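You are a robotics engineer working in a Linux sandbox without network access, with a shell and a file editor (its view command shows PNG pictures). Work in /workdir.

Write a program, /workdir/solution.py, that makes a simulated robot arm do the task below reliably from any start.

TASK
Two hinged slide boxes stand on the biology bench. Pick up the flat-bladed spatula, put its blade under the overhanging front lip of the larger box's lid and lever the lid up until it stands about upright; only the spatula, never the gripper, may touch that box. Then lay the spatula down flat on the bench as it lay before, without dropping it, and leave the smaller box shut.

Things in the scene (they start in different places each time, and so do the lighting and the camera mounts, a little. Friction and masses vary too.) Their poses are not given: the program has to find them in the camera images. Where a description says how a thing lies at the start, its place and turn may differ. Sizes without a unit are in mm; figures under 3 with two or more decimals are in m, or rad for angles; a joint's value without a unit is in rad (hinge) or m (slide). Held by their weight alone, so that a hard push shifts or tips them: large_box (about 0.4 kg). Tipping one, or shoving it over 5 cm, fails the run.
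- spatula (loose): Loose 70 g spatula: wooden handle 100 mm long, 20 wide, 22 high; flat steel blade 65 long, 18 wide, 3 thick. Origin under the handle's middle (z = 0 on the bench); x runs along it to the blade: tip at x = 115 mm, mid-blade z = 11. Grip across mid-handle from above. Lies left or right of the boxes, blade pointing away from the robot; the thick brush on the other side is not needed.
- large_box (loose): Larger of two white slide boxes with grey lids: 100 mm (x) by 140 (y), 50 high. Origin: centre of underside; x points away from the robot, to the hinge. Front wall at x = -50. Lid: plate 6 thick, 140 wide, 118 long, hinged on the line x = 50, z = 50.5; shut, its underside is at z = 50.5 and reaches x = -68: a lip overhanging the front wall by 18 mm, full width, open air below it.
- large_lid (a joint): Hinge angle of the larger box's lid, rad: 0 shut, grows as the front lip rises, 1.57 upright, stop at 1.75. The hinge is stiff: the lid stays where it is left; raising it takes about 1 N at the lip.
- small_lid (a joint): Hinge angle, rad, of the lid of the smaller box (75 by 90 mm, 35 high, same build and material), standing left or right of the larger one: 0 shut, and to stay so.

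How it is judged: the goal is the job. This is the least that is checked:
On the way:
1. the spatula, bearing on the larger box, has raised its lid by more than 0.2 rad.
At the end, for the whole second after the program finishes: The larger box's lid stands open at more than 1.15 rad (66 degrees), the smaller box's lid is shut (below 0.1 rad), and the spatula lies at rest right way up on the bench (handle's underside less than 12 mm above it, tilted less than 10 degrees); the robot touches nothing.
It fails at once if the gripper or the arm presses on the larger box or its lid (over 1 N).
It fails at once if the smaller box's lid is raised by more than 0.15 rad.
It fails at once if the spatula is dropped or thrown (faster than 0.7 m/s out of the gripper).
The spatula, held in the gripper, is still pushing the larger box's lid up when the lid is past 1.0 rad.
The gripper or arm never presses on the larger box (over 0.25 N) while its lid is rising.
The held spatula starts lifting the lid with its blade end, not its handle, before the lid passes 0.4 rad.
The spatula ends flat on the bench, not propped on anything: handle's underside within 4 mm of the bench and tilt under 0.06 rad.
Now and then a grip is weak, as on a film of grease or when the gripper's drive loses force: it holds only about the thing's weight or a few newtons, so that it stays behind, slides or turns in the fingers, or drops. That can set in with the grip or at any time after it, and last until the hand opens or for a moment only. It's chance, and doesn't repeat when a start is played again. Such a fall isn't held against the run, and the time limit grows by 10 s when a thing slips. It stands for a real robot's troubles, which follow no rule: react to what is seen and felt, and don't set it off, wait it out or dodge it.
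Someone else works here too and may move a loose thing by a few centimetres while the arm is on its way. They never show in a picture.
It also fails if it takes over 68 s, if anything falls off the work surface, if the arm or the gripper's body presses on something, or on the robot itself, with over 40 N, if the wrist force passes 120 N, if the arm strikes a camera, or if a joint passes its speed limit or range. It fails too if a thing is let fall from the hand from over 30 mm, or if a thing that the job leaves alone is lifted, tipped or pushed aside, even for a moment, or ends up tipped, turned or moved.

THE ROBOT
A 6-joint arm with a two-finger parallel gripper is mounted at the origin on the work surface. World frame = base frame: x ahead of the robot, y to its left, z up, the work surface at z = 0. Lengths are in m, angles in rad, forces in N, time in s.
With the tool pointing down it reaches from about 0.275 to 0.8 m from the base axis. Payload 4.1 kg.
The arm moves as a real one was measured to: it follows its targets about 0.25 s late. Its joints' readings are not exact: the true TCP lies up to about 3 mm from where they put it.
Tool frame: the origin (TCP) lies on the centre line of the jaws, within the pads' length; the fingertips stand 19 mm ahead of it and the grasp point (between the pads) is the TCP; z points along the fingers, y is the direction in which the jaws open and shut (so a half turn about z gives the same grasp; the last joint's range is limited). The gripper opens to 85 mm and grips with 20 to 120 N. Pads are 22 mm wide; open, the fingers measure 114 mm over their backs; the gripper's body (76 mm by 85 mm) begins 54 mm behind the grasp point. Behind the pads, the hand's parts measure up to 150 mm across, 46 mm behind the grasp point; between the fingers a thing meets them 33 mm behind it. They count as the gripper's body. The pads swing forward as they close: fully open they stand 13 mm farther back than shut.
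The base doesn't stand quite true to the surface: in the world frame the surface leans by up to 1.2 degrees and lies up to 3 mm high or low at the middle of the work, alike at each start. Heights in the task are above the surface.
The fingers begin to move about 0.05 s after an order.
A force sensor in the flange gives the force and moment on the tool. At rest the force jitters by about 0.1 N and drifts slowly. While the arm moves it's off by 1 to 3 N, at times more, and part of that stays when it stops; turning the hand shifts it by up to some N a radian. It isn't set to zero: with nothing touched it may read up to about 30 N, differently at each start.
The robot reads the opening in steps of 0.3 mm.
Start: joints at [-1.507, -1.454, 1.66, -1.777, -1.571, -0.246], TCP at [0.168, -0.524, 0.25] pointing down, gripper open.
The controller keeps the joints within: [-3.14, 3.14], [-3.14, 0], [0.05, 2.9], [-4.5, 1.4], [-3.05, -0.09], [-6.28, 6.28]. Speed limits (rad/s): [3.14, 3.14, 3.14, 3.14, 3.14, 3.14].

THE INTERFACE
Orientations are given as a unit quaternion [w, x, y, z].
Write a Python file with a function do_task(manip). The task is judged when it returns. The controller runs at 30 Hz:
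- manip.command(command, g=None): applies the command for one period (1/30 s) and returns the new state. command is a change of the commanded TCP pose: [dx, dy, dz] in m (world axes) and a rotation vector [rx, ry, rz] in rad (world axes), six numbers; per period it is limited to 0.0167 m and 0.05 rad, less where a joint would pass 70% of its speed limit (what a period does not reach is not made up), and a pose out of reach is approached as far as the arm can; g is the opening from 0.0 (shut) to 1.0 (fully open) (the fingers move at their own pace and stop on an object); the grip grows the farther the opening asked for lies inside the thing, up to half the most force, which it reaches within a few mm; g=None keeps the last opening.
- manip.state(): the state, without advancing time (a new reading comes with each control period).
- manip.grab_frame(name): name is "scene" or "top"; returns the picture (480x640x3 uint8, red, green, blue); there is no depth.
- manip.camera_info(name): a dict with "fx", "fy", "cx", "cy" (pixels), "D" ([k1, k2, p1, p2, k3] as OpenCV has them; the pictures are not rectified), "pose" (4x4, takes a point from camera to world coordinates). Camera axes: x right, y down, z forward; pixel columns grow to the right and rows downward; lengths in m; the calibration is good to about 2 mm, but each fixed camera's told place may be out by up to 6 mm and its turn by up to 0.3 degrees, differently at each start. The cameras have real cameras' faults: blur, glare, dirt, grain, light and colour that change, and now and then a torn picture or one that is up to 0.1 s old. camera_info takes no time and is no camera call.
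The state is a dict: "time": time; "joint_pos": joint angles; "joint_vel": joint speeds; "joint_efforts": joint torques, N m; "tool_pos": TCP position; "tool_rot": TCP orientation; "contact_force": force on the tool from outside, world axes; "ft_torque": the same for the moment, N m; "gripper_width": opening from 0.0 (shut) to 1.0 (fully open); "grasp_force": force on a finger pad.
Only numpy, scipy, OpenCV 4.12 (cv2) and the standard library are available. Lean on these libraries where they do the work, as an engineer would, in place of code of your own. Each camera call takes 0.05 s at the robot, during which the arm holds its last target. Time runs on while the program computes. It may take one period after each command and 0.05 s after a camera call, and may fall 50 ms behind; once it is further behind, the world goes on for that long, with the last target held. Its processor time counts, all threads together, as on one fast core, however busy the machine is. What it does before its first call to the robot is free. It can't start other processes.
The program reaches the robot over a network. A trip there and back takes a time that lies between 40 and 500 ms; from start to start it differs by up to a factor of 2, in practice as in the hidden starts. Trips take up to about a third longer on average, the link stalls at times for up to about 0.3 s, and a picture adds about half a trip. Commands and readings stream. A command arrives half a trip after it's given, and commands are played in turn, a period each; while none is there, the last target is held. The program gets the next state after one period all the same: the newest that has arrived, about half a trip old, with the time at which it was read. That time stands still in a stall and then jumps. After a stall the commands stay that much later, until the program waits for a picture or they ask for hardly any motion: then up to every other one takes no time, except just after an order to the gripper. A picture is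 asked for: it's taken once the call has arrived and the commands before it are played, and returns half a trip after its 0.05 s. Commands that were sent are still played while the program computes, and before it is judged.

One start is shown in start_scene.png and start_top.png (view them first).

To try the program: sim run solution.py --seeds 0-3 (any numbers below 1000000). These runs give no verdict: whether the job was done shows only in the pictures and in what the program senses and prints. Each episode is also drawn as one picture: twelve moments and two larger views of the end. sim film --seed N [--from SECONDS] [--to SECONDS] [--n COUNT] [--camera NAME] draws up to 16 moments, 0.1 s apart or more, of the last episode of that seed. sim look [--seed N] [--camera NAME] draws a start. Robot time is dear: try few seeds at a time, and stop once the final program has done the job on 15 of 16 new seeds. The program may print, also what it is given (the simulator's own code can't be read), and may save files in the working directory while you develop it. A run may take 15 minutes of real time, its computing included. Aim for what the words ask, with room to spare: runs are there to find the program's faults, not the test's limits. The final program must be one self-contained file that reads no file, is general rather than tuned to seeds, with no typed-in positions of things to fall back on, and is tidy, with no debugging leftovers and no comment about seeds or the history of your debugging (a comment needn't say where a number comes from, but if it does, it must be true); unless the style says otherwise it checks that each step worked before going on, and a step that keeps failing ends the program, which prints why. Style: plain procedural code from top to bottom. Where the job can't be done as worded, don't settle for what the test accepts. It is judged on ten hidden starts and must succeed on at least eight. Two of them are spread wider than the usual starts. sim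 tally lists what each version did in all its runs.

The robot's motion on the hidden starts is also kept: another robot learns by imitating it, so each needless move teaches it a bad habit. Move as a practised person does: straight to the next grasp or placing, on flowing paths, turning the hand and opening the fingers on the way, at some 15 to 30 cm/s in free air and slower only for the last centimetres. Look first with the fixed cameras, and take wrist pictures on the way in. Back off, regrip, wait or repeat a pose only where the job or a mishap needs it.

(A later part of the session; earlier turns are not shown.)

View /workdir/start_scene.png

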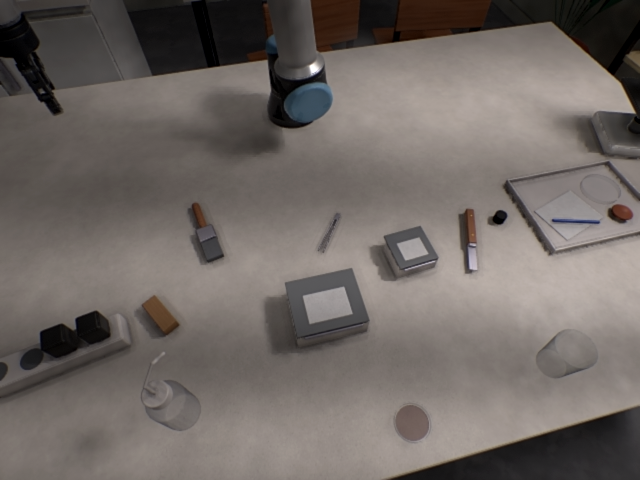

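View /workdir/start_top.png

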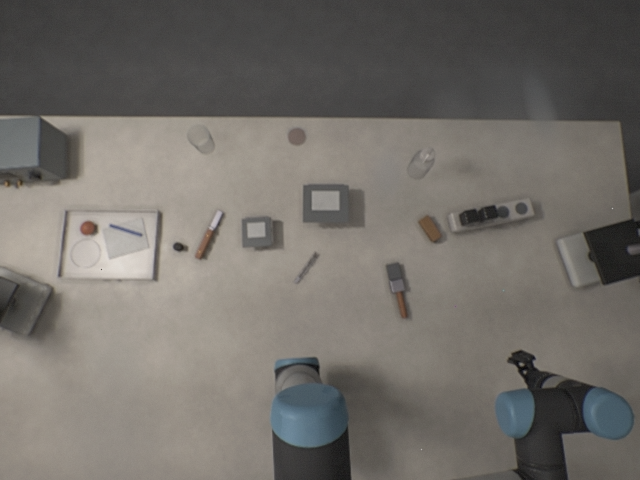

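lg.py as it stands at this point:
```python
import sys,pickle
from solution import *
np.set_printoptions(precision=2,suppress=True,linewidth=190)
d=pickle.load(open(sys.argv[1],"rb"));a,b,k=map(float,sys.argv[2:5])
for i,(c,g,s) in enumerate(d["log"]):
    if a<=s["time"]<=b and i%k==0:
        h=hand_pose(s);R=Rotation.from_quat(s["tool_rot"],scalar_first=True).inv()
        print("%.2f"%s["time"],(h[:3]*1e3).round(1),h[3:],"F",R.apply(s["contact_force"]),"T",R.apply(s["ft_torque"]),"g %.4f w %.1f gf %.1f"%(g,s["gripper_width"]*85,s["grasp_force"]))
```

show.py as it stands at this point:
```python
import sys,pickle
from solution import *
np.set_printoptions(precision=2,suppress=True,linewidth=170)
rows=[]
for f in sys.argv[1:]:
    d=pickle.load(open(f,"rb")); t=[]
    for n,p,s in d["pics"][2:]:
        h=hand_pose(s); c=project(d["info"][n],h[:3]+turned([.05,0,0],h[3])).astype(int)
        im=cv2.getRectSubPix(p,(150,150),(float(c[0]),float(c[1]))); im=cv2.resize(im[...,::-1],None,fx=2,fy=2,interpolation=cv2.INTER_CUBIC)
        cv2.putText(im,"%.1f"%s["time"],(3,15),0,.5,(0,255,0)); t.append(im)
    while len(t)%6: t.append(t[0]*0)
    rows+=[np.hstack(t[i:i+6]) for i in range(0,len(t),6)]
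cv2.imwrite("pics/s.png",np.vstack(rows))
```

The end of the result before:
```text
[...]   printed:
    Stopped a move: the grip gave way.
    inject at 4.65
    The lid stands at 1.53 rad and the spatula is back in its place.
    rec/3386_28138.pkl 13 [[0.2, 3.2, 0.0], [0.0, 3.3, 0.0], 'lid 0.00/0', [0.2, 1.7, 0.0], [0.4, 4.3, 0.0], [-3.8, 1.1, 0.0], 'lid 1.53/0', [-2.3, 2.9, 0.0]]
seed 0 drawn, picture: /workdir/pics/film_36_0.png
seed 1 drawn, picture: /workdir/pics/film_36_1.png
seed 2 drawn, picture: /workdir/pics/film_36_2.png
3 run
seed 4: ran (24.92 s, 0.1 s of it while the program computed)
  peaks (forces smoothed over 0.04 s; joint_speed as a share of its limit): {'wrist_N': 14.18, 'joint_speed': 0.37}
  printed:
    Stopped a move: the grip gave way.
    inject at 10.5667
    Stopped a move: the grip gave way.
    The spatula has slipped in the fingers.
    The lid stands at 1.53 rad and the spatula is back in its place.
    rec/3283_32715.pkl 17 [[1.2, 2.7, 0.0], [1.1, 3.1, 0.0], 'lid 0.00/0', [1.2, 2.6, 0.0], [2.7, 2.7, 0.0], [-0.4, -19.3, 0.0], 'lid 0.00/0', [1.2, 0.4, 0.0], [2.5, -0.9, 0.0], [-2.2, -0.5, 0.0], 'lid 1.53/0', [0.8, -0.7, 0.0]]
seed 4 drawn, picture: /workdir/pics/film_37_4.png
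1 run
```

```bash
cd /workdir; python3 lg.py rec/3386_28138.pkl 3.5 6.3 2; python3 show.py rec/3272_28136.pkl rec/3445_28137.pkl
```

View /workdir/pics/s.png

View /workdir/pics/film_36_1.png

```text
3.53 [ 441.4 -222.    24.9] [0.17] F [-0.26  0.61 11.16] T [0.18 0.03 0.02] g 0.6000 w 51.0 gf 0.0
3.60 [ 441.4 -222.    23.3] [0.17] F [-0.76  0.56 10.44] T [0.17 0.02 0.  ] g 0.0000 w 51.0 gf 0.0
3.67 [ 441.5 -222.    22.3] [0.17] F [-0.98  0.87 10.93] T [0.17 0.03 0.01] g 0.0000 w 48.7 gf 0.0
3.73 [ 441.5 -222.    21.7] [0.17] F [-1.19  0.63 11.15] T [0.17 0.02 0.01] g 0.0000 w 39.2 gf 0.0
3.80 [ 441.5 -222.    21.4] [0.17] F [-1.02  0.2  10.47] T [0.17 0.02 0.02] g 0.0000 w 29.0 gf 0.0
4.01 [ 441.7 -222.2   21.4] [0.17] F [-2.61 -1.23  0.92] T [ 0.73 -0.53  0.01] g 0.0000 w 18.5 gf 61.4
4.08 [ 441.7 -222.2   21.3] [0.17] F [-1.13  0.    3.85] T [ 0.41 -0.13  0.01] g 0.0000 w 18.5 gf 61.2
4.28 [ 441.4 -222.    21.3] [0.17] F [-0.61  0.59 10.97] T [0.14 0.03 0.01] g 0.0000 w 19.7 gf 4.9
4.35 [ 441.3 -222.    21.7] [0.17] F [-0.45  0.48 11.26] T [0.15 0.02 0.  ] g 0.2280 w 19.7 gf 4.8
4.42 [ 441.2 -222.    22.2] [0.17] F [-0.28  0.58 11.25] T [0.15 0.04 0.01] g 0.2280 w 19.7 gf 4.7
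4.48 [ 441.  -222.    23.7] [0.17] F [-1.05 -0.13 12.38] T [0.19 0.01 0.01] g 0.2280 w 19.4 gf 18.9
4.55 [ 440.7 -222.    26.9] [0.17] F [-0.89  0.12 12.48] T [0.18 0.01 0.02] g 0.2280 w 19.4 gf 17.2
4.62 [ 440.8 -222.1   31.1] [0.17] F [-0.73  0.89 11.4 ] T [0.18 0.01 0.  ] g 0.2280 w 19.4 gf 17.2
4.68 [ 441.  -222.1   34.4] [0.17] F [-1.35  0.97 10.95] T [0.18 0.02 0.02] g 0.2358 w 18.5 gf 60.0
4.75 [ 441.2 -222.1   35.8] [0.17] F [-0.62  0.14 11.92] T [0.18 0.02 0.  ] g 0.2358 w 18.5 gf 60.0
4.81 [ 441.4 -222.1   35.4] [0.17] F [-0.18 -0.24 11.57] T [0.19 0.02 0.  ] g 0.2280 w 18.5 gf 60.0
4.88 [ 441.5 -222.1   33.3] [0.17] F [-0.03  0.98 10.49] T [0.17 0.03 0.01] g 0.2280 w 18.5 gf 60.0
4.95 [ 441.8 -222.3   31. ] [0.17] F [-3.26 -4.04 -8.71] T [ 1.4  -0.57  0.02] g 0.2280 w 18.5 gf 60.0
5.02 [ 442.2 -222.4   28.7] [0.17] F [ -2.57  -6.06 -11.92] T [ 1.76 -0.38  0.02] g 0.2280 w 18.5 gf 60.0
5.08 [ 442.4 -222.4   26.7] [0.17] F [ -1.97  -5.95 -14.88] T [ 1.98 -0.34  0.03] g 0.2280 w 19.7 gf 13.0
5.15 [ 442.5 -222.4   25.3] [0.18] F [ -2.74  -6.05 -17.66] T [ 2.12 -0.36  0.03] g 0.2280 w 19.7 gf 14.0
5.22 [ 442.5 -222.4   24.4] [0.18] F [ -3.06  -6.61 -18.93] T [ 2.2  -0.39  0.03] g 0.2280 w 19.7 gf 14.6
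5.28 [ 442.6 -222.5   23.9] [0.18] F [ -2.91  -6.89 -20.26] T [ 2.26 -0.4   0.03] g 0.2280 w 19.7 gf 15.0
5.35 [ 442.6 -222.5   23.5] [0.18] F [ -3.05  -7.27 -20.71] T [ 2.29 -0.42  0.04] g 0.2280 w 19.7 gf 15.2
5.42 [ 442.7 -222.5   23.3] [0.18] F [ -3.38  -7.6  -21.16] T [ 2.3  -0.42  0.03] g 0.2280 w 19.7 gf 15.3
5.48 [ 442.7 -222.5   23.2] [0.18] F [ -3.14  -7.75 -21.12] T [ 2.32 -0.43  0.03] g 0.2280 w 19.7 gf 15.4
5.55 [ 442.7 -222.5   23.2] [0.18] F [ -4.32  -8.33 -24.13] T [ 2.65 -0.73  0.04] g 0.2280 w 19.7 gf 15.8
5.62 [ 442.7 -222.5   23.2] [0.18] F [ -4.77  -8.79 -25.19] T [ 2.74 -0.83  0.04] g 0.2280 w 19.7 gf 15.9
5.68 [ 442.7 -222.5   23.2] [0.18] F [ -4.9   -8.82 -25.53] T [ 2.79 -0.88  0.04] g 0.2280 w 19.7 gf 16.0
5.75 [ 442.7 -222.5   23.2] [0.18] F [ -5.02  -8.86 -25.79] T [ 2.81 -0.9   0.03] g 0.2280 w 19.7 gf 16.0
5.81 [ 442.7 -222.5   23.2] [0.18] F [ -5.03  -9.2  -26.05] T [ 2.83 -0.92  0.03] g 0.2280 w 19.7 gf 16.0
5.88 [ 442.7 -222.5   23.2] [0.18] F [ -4.91  -9.11 -25.99] T [ 2.83 -0.93  0.03] g 0.2280 w 19.7 gf 16.0
5.95 [ 442.7 -222.5   23.2] [0.18] F [ -5.24  -9.4  -26.1 ] T [ 2.84 -0.94  0.03] g 0.2280 w 19.7 gf 16.0
6.02 [ 442.7 -222.5   23.2] [0.18] F [ -5.19  -9.26 -26.15] T [ 2.85 -0.95  0.03] g 0.2280 w 19.7 gf 16.0
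6.08 [ 442.7 -222.5   23.2] [0.18] F [ -4.99  -9.11 -26.34] T [ 2.85 -0.95  0.04] g 0.2280 w 19.7 gf 16.0
6.15 [ 442.7 -222.5   23.2] [0.18] F [ -5.08  -9.44 -26.19] T [ 2.85 -0.95  0.03] g 0.2280 w 19.7 gf 16.0
6.22 [ 442.7 -222.5   23.2] [0.18] F [ -5.06  -9.11 -26.15] T [ 2.86 -0.95  0.03] g 0.6000 w 19.7 gf 16.0
6.28 [ 442.7 -222.5   23.2] [0.18] F [ -5.15  -9.38 -26.12] T [ 2.86 -0.95  0.04] g 0.6000 w 19.7 gf 16.0
```

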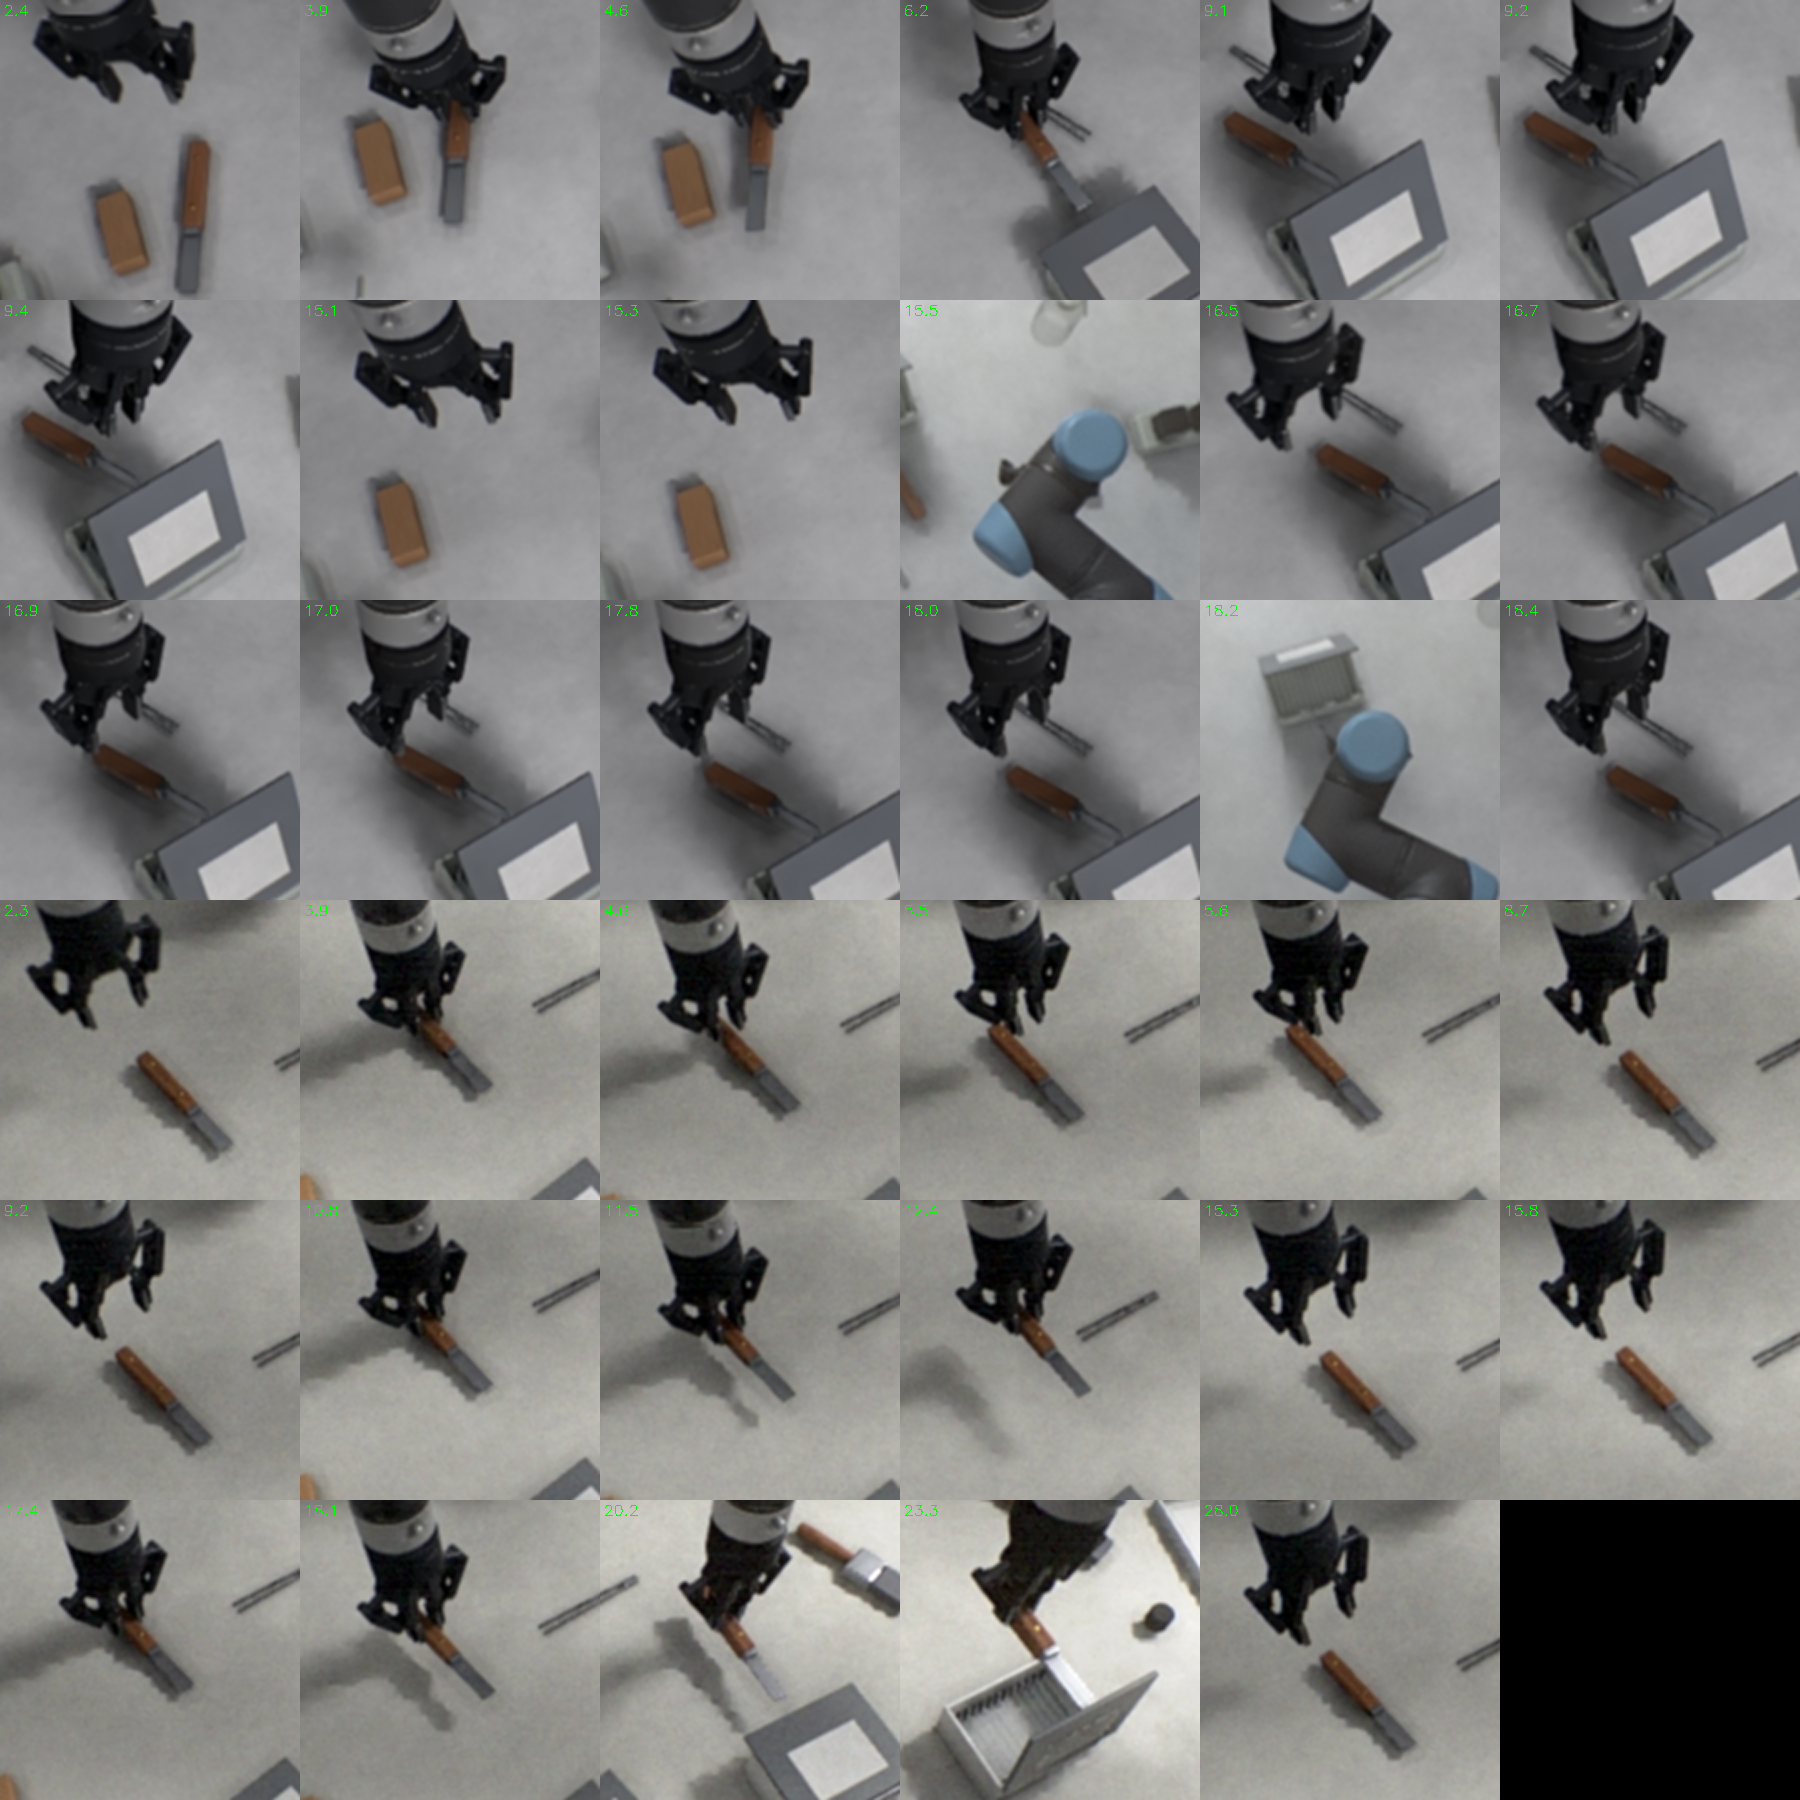

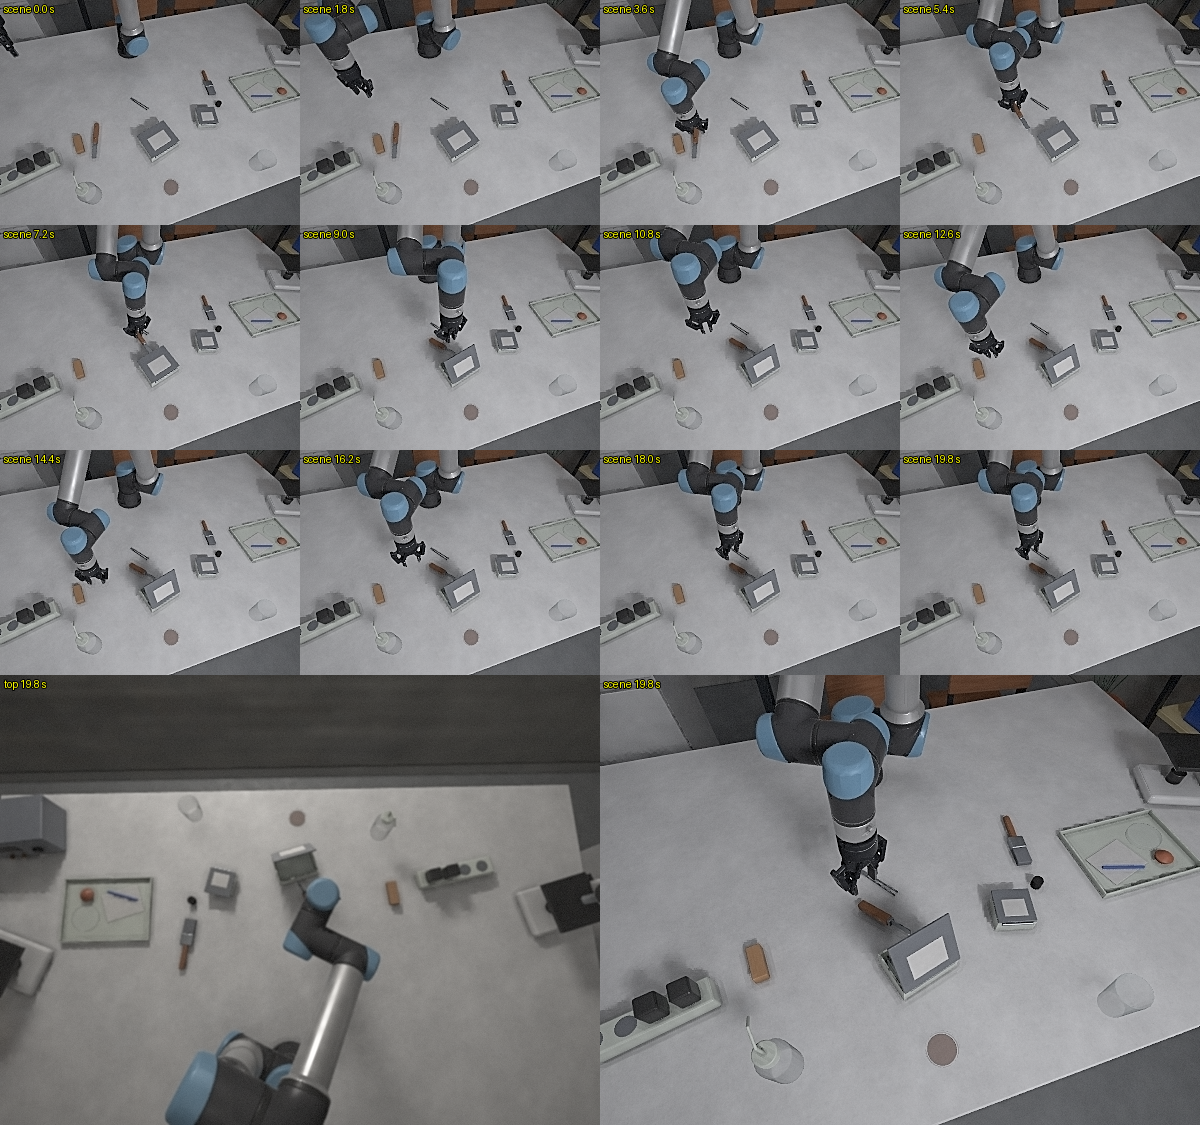

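```bash
cd /workdir; cat > dips.py <<'E'
import pickle,glob,os,numpy as np
for f in sorted(glob.glob("rec/*.pkl"),key=os.path.getmtime):
    L=pickle.load(open(f,"rb"))["log"]; out=[];n=0
    for c,g,s in L:
        n=n+1 if g==0 else 0
        if n>16 and s["grasp_force"]<50: out.append((round(s["time"],2),round(s["grasp_force"],1),round(s["gripper_width"]*85,1)))
    print(f,len(out),out[:3],out[-1:])
E
python3 dips.py; python3 lg.py rec/3283_32715.pkl 3.6 6.3 2;  python3 lg.py rec/3445_28137.pkl 10.6 13.3 2; sim tally
```

```text
rec/3272_6972.pkl 0 [] []
rec/3386_6971.pkl 0 [] []
rec/3445_6970.pkl 0 [] []
rec/3517_11088.pkl 0 [] []
rec/3642_11092.pkl 0 [] []
rec/3283_11090.pkl 0 [] []
rec/3370_11089.pkl 0 [] []
rec/3238_11425.pkl 0 [] []
rec/3376_13557.pkl 0 [] []
rec/3591_13419.pkl 0 [] []
rec/3641_13750.pkl 0 [] []
rec/3342_21388.pkl 0 [] []
rec/3615_21390.pkl 0 [] []
rec/3467_21393.pkl 0 [] []
rec/3583_21389.pkl 0 [] []
rec/3517_25619.pkl 0 [] []
rec/3445_26814.pkl 0 [] []
rec/3386_28138.pkl 0 [] []
rec/3272_28136.pkl 0 [] []
rec/3445_28137.pkl 35 [(11.68, 48.1, 18.8), (11.72, 22.0, 19.4), (11.74, 18.5, 19.4)] [(12.98, 17.0, 19.4)]
rec/3283_32715.pkl 0 [] []
3.65 [ 368.6 -228.8   22. ] [0.17] F [-5.96 -0.71 -7.9 ] T [ 0.6  -0.62  0.02] g 0.0000 w 18.5 gf 60.9
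3.72 [ 368.7 -228.8   22. ] [0.17] F [-4.51  1.71 -2.39] T [-0.12 -0.25  0.02] g 0.0000 w 18.5 gf 60.5
3.78 [ 368.6 -228.8   21.9] [0.17] F [-3.92  1.    2.54] T [-0.02 -0.08  0.02] g 0.0000 w 19.1 gf 28.0
3.97 [ 368.2 -228.6   22.8] [0.17] F [-4.56  1.36  3.44] T [-0.01 -0.11  0.02] g 0.0000 w 19.7 gf 9.9
3.97 [ 368.2 -228.6   22.8] [0.17] F [-4.56  1.36  3.44] T [-0.01 -0.11  0.02] g 0.2279 w 19.7 gf 9.9
3.97 [ 368.2 -228.6   22.8] [0.17] F [-4.56  1.36  3.44] T [-0.01 -0.11  0.02] g 0.2279 w 19.7 gf 9.9
4.18 [ 367.7 -228.7   26. ] [0.17] F [-5.    1.98  3.21] T [-0.02 -0.11  0.02] g 0.2279 w 19.7 gf 9.6
4.25 [ 367.6 -228.7   26.8] [0.17] F [-4.15  1.56  3.64] T [-0.01 -0.09  0.02] g 0.2279 w 19.7 gf 9.5
4.32 [ 367.4 -228.7   27.6] [0.17] F [-4.33  1.83  4.65] T [-0.03 -0.13  0.01] g 0.2279 w 18.8 gf 40.9
4.38 [ 367.1 -228.7   29.9] [0.17] F [-4.81  1.1   4.53] T [-0.01 -0.12  0.02] g 0.2279 w 19.4 gf 17.6
4.45 [ 367.1 -228.8   33.3] [0.17] F [-4.93  1.49  3.89] T [-0.01 -0.14  0.02] g 0.2279 w 19.4 gf 17.5
4.52 [ 367.4 -228.8   36.4] [0.17] F [-4.78  0.92  3.44] T [-0.01 -0.14  0.02] g 0.2279 w 19.4 gf 17.5
4.58 [ 367.7 -228.8   38. ] [0.17] F [-4.6   0.61  3.36] T [ 0.   -0.12  0.03] g 0.2279 w 19.4 gf 17.5
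4.65 [ 368.  -228.8   37.6] [0.17] F [-4.08  1.    3.28] T [-0.01 -0.12  0.02] g 0.2279 w 19.4 gf 17.5
4.72 [ 368.2 -228.7   35.7] [0.17] F [-4.33  1.24  3.76] T [-0.01 -0.12  0.02] g 0.2279 w 19.4 gf 17.5
4.78 [ 368.3 -228.7   33.4] [0.17] F [-4.08  1.71  3.06] T [-0.02 -0.11  0.02] g 0.2279 w 19.4 gf 17.5
4.85 [ 368.4 -228.6   30. ] [0.17] F [-4.17  1.03  2.65] T [-0.01 -0.13  0.02] g 0.2279 w 19.4 gf 17.5
4.92 [ 368.4 -228.6   27.4] [0.17] F [-3.72  0.53  3.43] T [-0.   -0.1   0.03] g 0.2279 w 19.4 gf 17.5
4.98 [ 368.5 -228.7   25.6] [0.17] F [-6.21  1.05 -2.43] T [ 0.03 -0.2   0.02] g 0.2279 w 19.4 gf 18.2
5.05 [ 368.6 -228.8   24.4] [0.17] F [-5.54  0.76 -1.95] T [ 0.02 -0.18  0.02] g 0.2279 w 19.4 gf 18.2
5.12 [ 368.6 -228.8   23.6] [0.17] F [-5.92  1.06 -2.1 ] T [ 0.02 -0.21  0.02] g 0.2279 w 19.4 gf 18.3
5.18 [ 368.6 -228.8   23.1] [0.17] F [-6.62  0.46 -5.8 ] T [ 0.19 -0.43  0.01] g 0.6000 w 19.4 gf 18.7
5.25 [ 368.7 -229.    23. ] [0.17] F [ -7.53  -1.09 -13.05] T [ 0.75 -0.72 -0.01] g 0.6000 w 19.4 gf 19.5
5.32 [ 368.5 -228.7   22.6] [0.17] F [-4.41  1.17  2.55] T [ 0.   -0.13  0.02] g 0.6000 w 26.4 gf 0.0
5.38 [ 368.5 -228.6   22.3] [0.17] F [-4.61  0.88  2.73] T [-0.   -0.11  0.03] g 0.6000 w 36.3 gf 0.0
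5.45 [ 368.5 -228.6   22.2] [0.17] F [-4.52  0.74  2.94] T [-0.   -0.11  0.02] g 0.6000 w 46.2 gf 0.0
5.52 [ 368.5 -228.6   22.2] [0.17] F [-4.15  0.89  2.71] T [-0.01 -0.11  0.01] g 0.6000 w 51.0 gf 0.0
5.58 [ 368.5 -228.6   22.1] [0.17] F [-4.12  0.73  2.37] T [-0.01 -0.11  0.03] g 0.6000 w 51.0 gf 0.0
5.65 [ 368.4 -228.5   22.4] [0.17] F [-4.22  1.03  3.2 ] T [-0.02 -0.11  0.01] g 0.6000 w 51.0 gf 0.0
5.72 [ 368.4 -228.5   23.5] [0.17] F [-4.28  1.31  2.63] T [-0.01 -0.11  0.02] g 0.6000 w 51.0 gf 0.0
5.78 [ 368.4 -228.5   26.3] [0.17] F [-4.41  1.18  3.31] T [ 0.   -0.09  0.02] g 0.6000 w 51.0 gf 0.0
5.85 [ 368.3 -228.6   31.5] [0.17] F [-5.04  1.46  3.87] T [-0.02 -0.08  0.01] g 0.6000 w 51.0 gf 0.0
5.92 [ 367.8 -228.8   39. ] [0.17] F [-4.6   1.95  4.34] T [-0.02 -0.07  0.02] g 0.6000 w 51.0 gf 0.0
5.98 [ 366.2 -229.3   48.8] [0.17] F [-4.02  1.8   4.09] T [-0.   -0.04  0.02] g 0.6000 w 51.0 gf 0.0
6.05 [ 363.1 -230.1   60.7] [0.17] F [-3.09  1.36  3.97] T [-0.02 -0.06  0.01] g 0.6000 w 51.0 gf 0.0
6.11 [ 359.6 -231.    72. ] [0.17] F [-4.63  0.98  3.25] T [-0.02 -0.1   0.02] g 0.6000 w 51.0 gf 0.0
6.18 [ 354.8 -232.1   85.5] [0.17] F [-5.04  1.46  2.04] T [-0.04 -0.14  0.03] g 0.6000 w 51.0 gf 0.0
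6.25 [ 351.2 -232.7   94.8] [0.17] F [-5.12  1.06  1.84] T [-0.01 -0.14  0.01] g 0.6000 w 51.0 gf 0.0
10.62 [ 396.9 -184.4   22. ] [0.48] F [-4.6  -2.8  12.86] T [-0.02 -0.18 -0.04] g 0.0000 w 27.7 gf 0.0
10.86 [ 397.2 -184.7   22. ] [0.48] F [-5.76 -5.07  2.1 ] T [ 0.69 -0.56 -0.05] g 0.0000 w 18.5 gf 61.2
10.93 [ 397.2 -184.7   22. ] [0.48] F [-6.01 -5.44  1.88] T [ 0.75 -0.6  -0.05] g 0.0000 w 18.5 gf 61.2
10.99 [ 397.1 -184.7   22. ] [0.48] F [-5.96 -5.59  2.01] T [ 0.74 -0.58 -0.04] g 0.0000 w 18.5 gf 61.2
11.06 [ 397.1 -184.7   22.1] [0.48] F [-3.91 -1.7  10.53] T [-0.21 -0.06 -0.05] g 0.0000 w 18.5 gf 60.1
11.12 [ 396.7 -184.5   22.6] [0.48] F [-5.09 -2.69 14.34] T [-0.01 -0.21 -0.05] g 0.0000 w 18.5 gf 59.7
11.19 [ 396.3 -184.6   24.7] [0.48] F [-4.96 -3.47 15.07] T [-0.02 -0.19 -0.05] g 0.0000 w 18.5 gf 59.7
11.26 [ 395.6 -185.    28.9] [0.48] F [-5.52 -2.4  14.33] T [-0.02 -0.2  -0.06] g 0.0000 w 18.5 gf 59.7
11.32 [ 394.7 -185.6   35.1] [0.48] F [-6.13 -2.74 14.93] T [-0.04 -0.21 -0.05] g 0.0000 w 18.5 gf 59.7
11.55 [ 391.7 -186.    61.1] [0.48] F [-4.92 -2.85 13.88] T [-0.03 -0.21 -0.05] g 0.0000 w 18.5 gf 59.7
11.62 [ 391.3 -185.1   66.4] [0.48] F [-5.37 -2.64 13.29] T [-0.01 -0.2  -0.05] g 0.0000 w 18.5 gf 59.6
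11.68 [ 391.1 -184.3   69.6] [0.48] F [-5.49 -1.68 13.63] T [-0.06 -0.25 -0.06] g 0.0000 w 18.8 gf 48.1
11.74 [ 391.4 -182.3   72.2] [0.48] F [-5.73 -0.67 13.81] T [-0.11 -0.3  -0.05] g 0.0000 w 19.4 gf 18.5
11.82 [ 393.  -177.2   74.6] [0.47] F [-6.37 -1.79 13.67] T [-0.11 -0.31 -0.05] g 0.0000 w 19.4 gf 17.2
11.88 [ 395.8 -169.4   76.2] [0.46] F [-6.32 -0.96 14.31] T [-0.13 -0.29 -0.05] g 0.0000 w 19.4 gf 17.0
11.95 [ 399.7 -159.1   77.7] [0.45] F [-3.64 -0.62 14.51] T [-0.08 -0.23 -0.04] g 0.0000 w 19.4 gf 17.0
12.01 [ 403.5 -148.9   78.7] [0.44] F [-5.27 -2.   14.87] T [-0.02 -0.19 -0.04] g 0.0000 w 19.4 gf 17.0
12.08 [ 407.9 -136.9   79.9] [0.43] F [-3.63 -3.31 13.75] T [ 0.07 -0.12 -0.06] g 0.0000 w 19.4 gf 17.0
12.15 [ 410.8 -128.6   80.6] [0.42] F [-3.03 -2.48 14.19] T [ 0.04 -0.1  -0.05] g 0.0000 w 19.4 gf 17.0
12.22 [ 412.6 -123.    81.1] [0.42] F [-4.67 -2.95 13.34] T [ 0.05 -0.15 -0.06] g 0.0000 w 19.4 gf 17.0
12.45 [ 415.1 -115.3   81.7] [0.41] F [-4.96 -3.08 13.79] T [-0.01 -0.18 -0.05] g 0.0000 w 19.4 gf 17.0
12.52 [ 415.3 -114.7   81.7] [0.41] F [-3.97 -2.84 14.2 ] T [-0.02 -0.18 -0.04] g 0.0000 w 19.4 gf 17.0
12.58 [ 415.4 -114.3   81.8] [0.41] F [-3.99 -2.86 13.92] T [-0.02 -0.18 -0.04] g 0.0000 w 19.4 gf 17.0
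12.65 [ 415.4 -114.4   81.8] [0.41] F [-3.92 -3.01 13.74] T [ 0.   -0.16 -0.04] g 0.0000 w 19.4 gf 17.0
12.72 [ 415.1 -115.5   82. ] [0.41] F [-4.26 -3.52 14.38] T [ 0.07 -0.12 -0.05] g 0.0000 w 19.4 gf 17.0
12.78 [ 414.2 -119.4   82.5] [0.41] F [-4.17 -4.25 13.7 ] T [ 0.11 -0.09 -0.04] g 0.0000 w 19.4 gf 17.0
12.84 [ 412.8 -125.8   83.4] [0.42] F [-4.79 -4.47 13.76] T [ 0.11 -0.11 -0.06] g 0.0000 w 19.4 gf 17.0
12.92 [ 410.2 -137.5   84.9] [0.44] F [-4.64 -2.63 14.46] T [ 0.02 -0.16 -0.05] g 0.0000 w 19.4 gf 17.0
12.98 [ 407.6 -149.6   85.9] [0.45] F [-5.06 -2.12 13.02] T [-0.04 -0.22 -0.06] g 0.0000 w 19.4 gf 17.0
13.05 [ 404.9 -160.9   85.3] [0.46] F [-4.93 -1.74 12.66] T [-0.1  -0.24 -0.04] g 0.2280 w 19.4 gf 17.0
13.12 [ 402.8 -169.8   82.4] [0.47] F [-5.51 -3.22 12.57] T [-0.09 -0.28 -0.06] g 0.2280 w 19.4 gf 17.0
13.18 [ 401.1 -175.9   77. ] [0.48] F [-4.83 -2.6  12.64] T [-0.1  -0.26 -0.05] g 0.2280 w 19.4 gf 18.7
13.25 [ 400.1 -179.8   70.1] [0.48] F [-4.91 -2.73 13.84] T [-0.07 -0.24 -0.06] g 0.2280 w 19.4 gf 18.1
version 1, grab.py: 1 runs, on seeds 0; peak wrist force 0 N, highest fall 0 mm, largest shift of a thing to be left alone 0 mm
version 2, grab.py: 13 runs, on seeds 1-13; peak wrist force 0 N, highest fall 0 mm, largest shift of a thing to be left alone 0 mm
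version 3, touch.py: 2 runs, on seeds 0,3; peak wrist force 123 N, highest fall 0 mm, largest shift of a thing to be left alone 0 mm
version 4, dev.py: 11 runs, on seeds 0-10; peak wrist force 9 N, highest fall 0 mm, largest shift of a thing to be left alone 0 mm
version 5, dev.py: 5 runs, on seeds 3,11-14; peak wrist force 9 N, highest fall 0 mm, largest shift of a thing to be left alone 0 mm
version 6, dev.py: 1 runs, on seeds 0; peak wrist force 12 N, highest fall 38 mm, largest shift of a thing to be left alone 0 mm
version 7, dev.py: 4 runs, on seeds 0-2,4; peak wrist force 38 N, highest fall 47 mm, largest shift of a thing to be left alone 0 mm
The program as it stands hasn't run.
```

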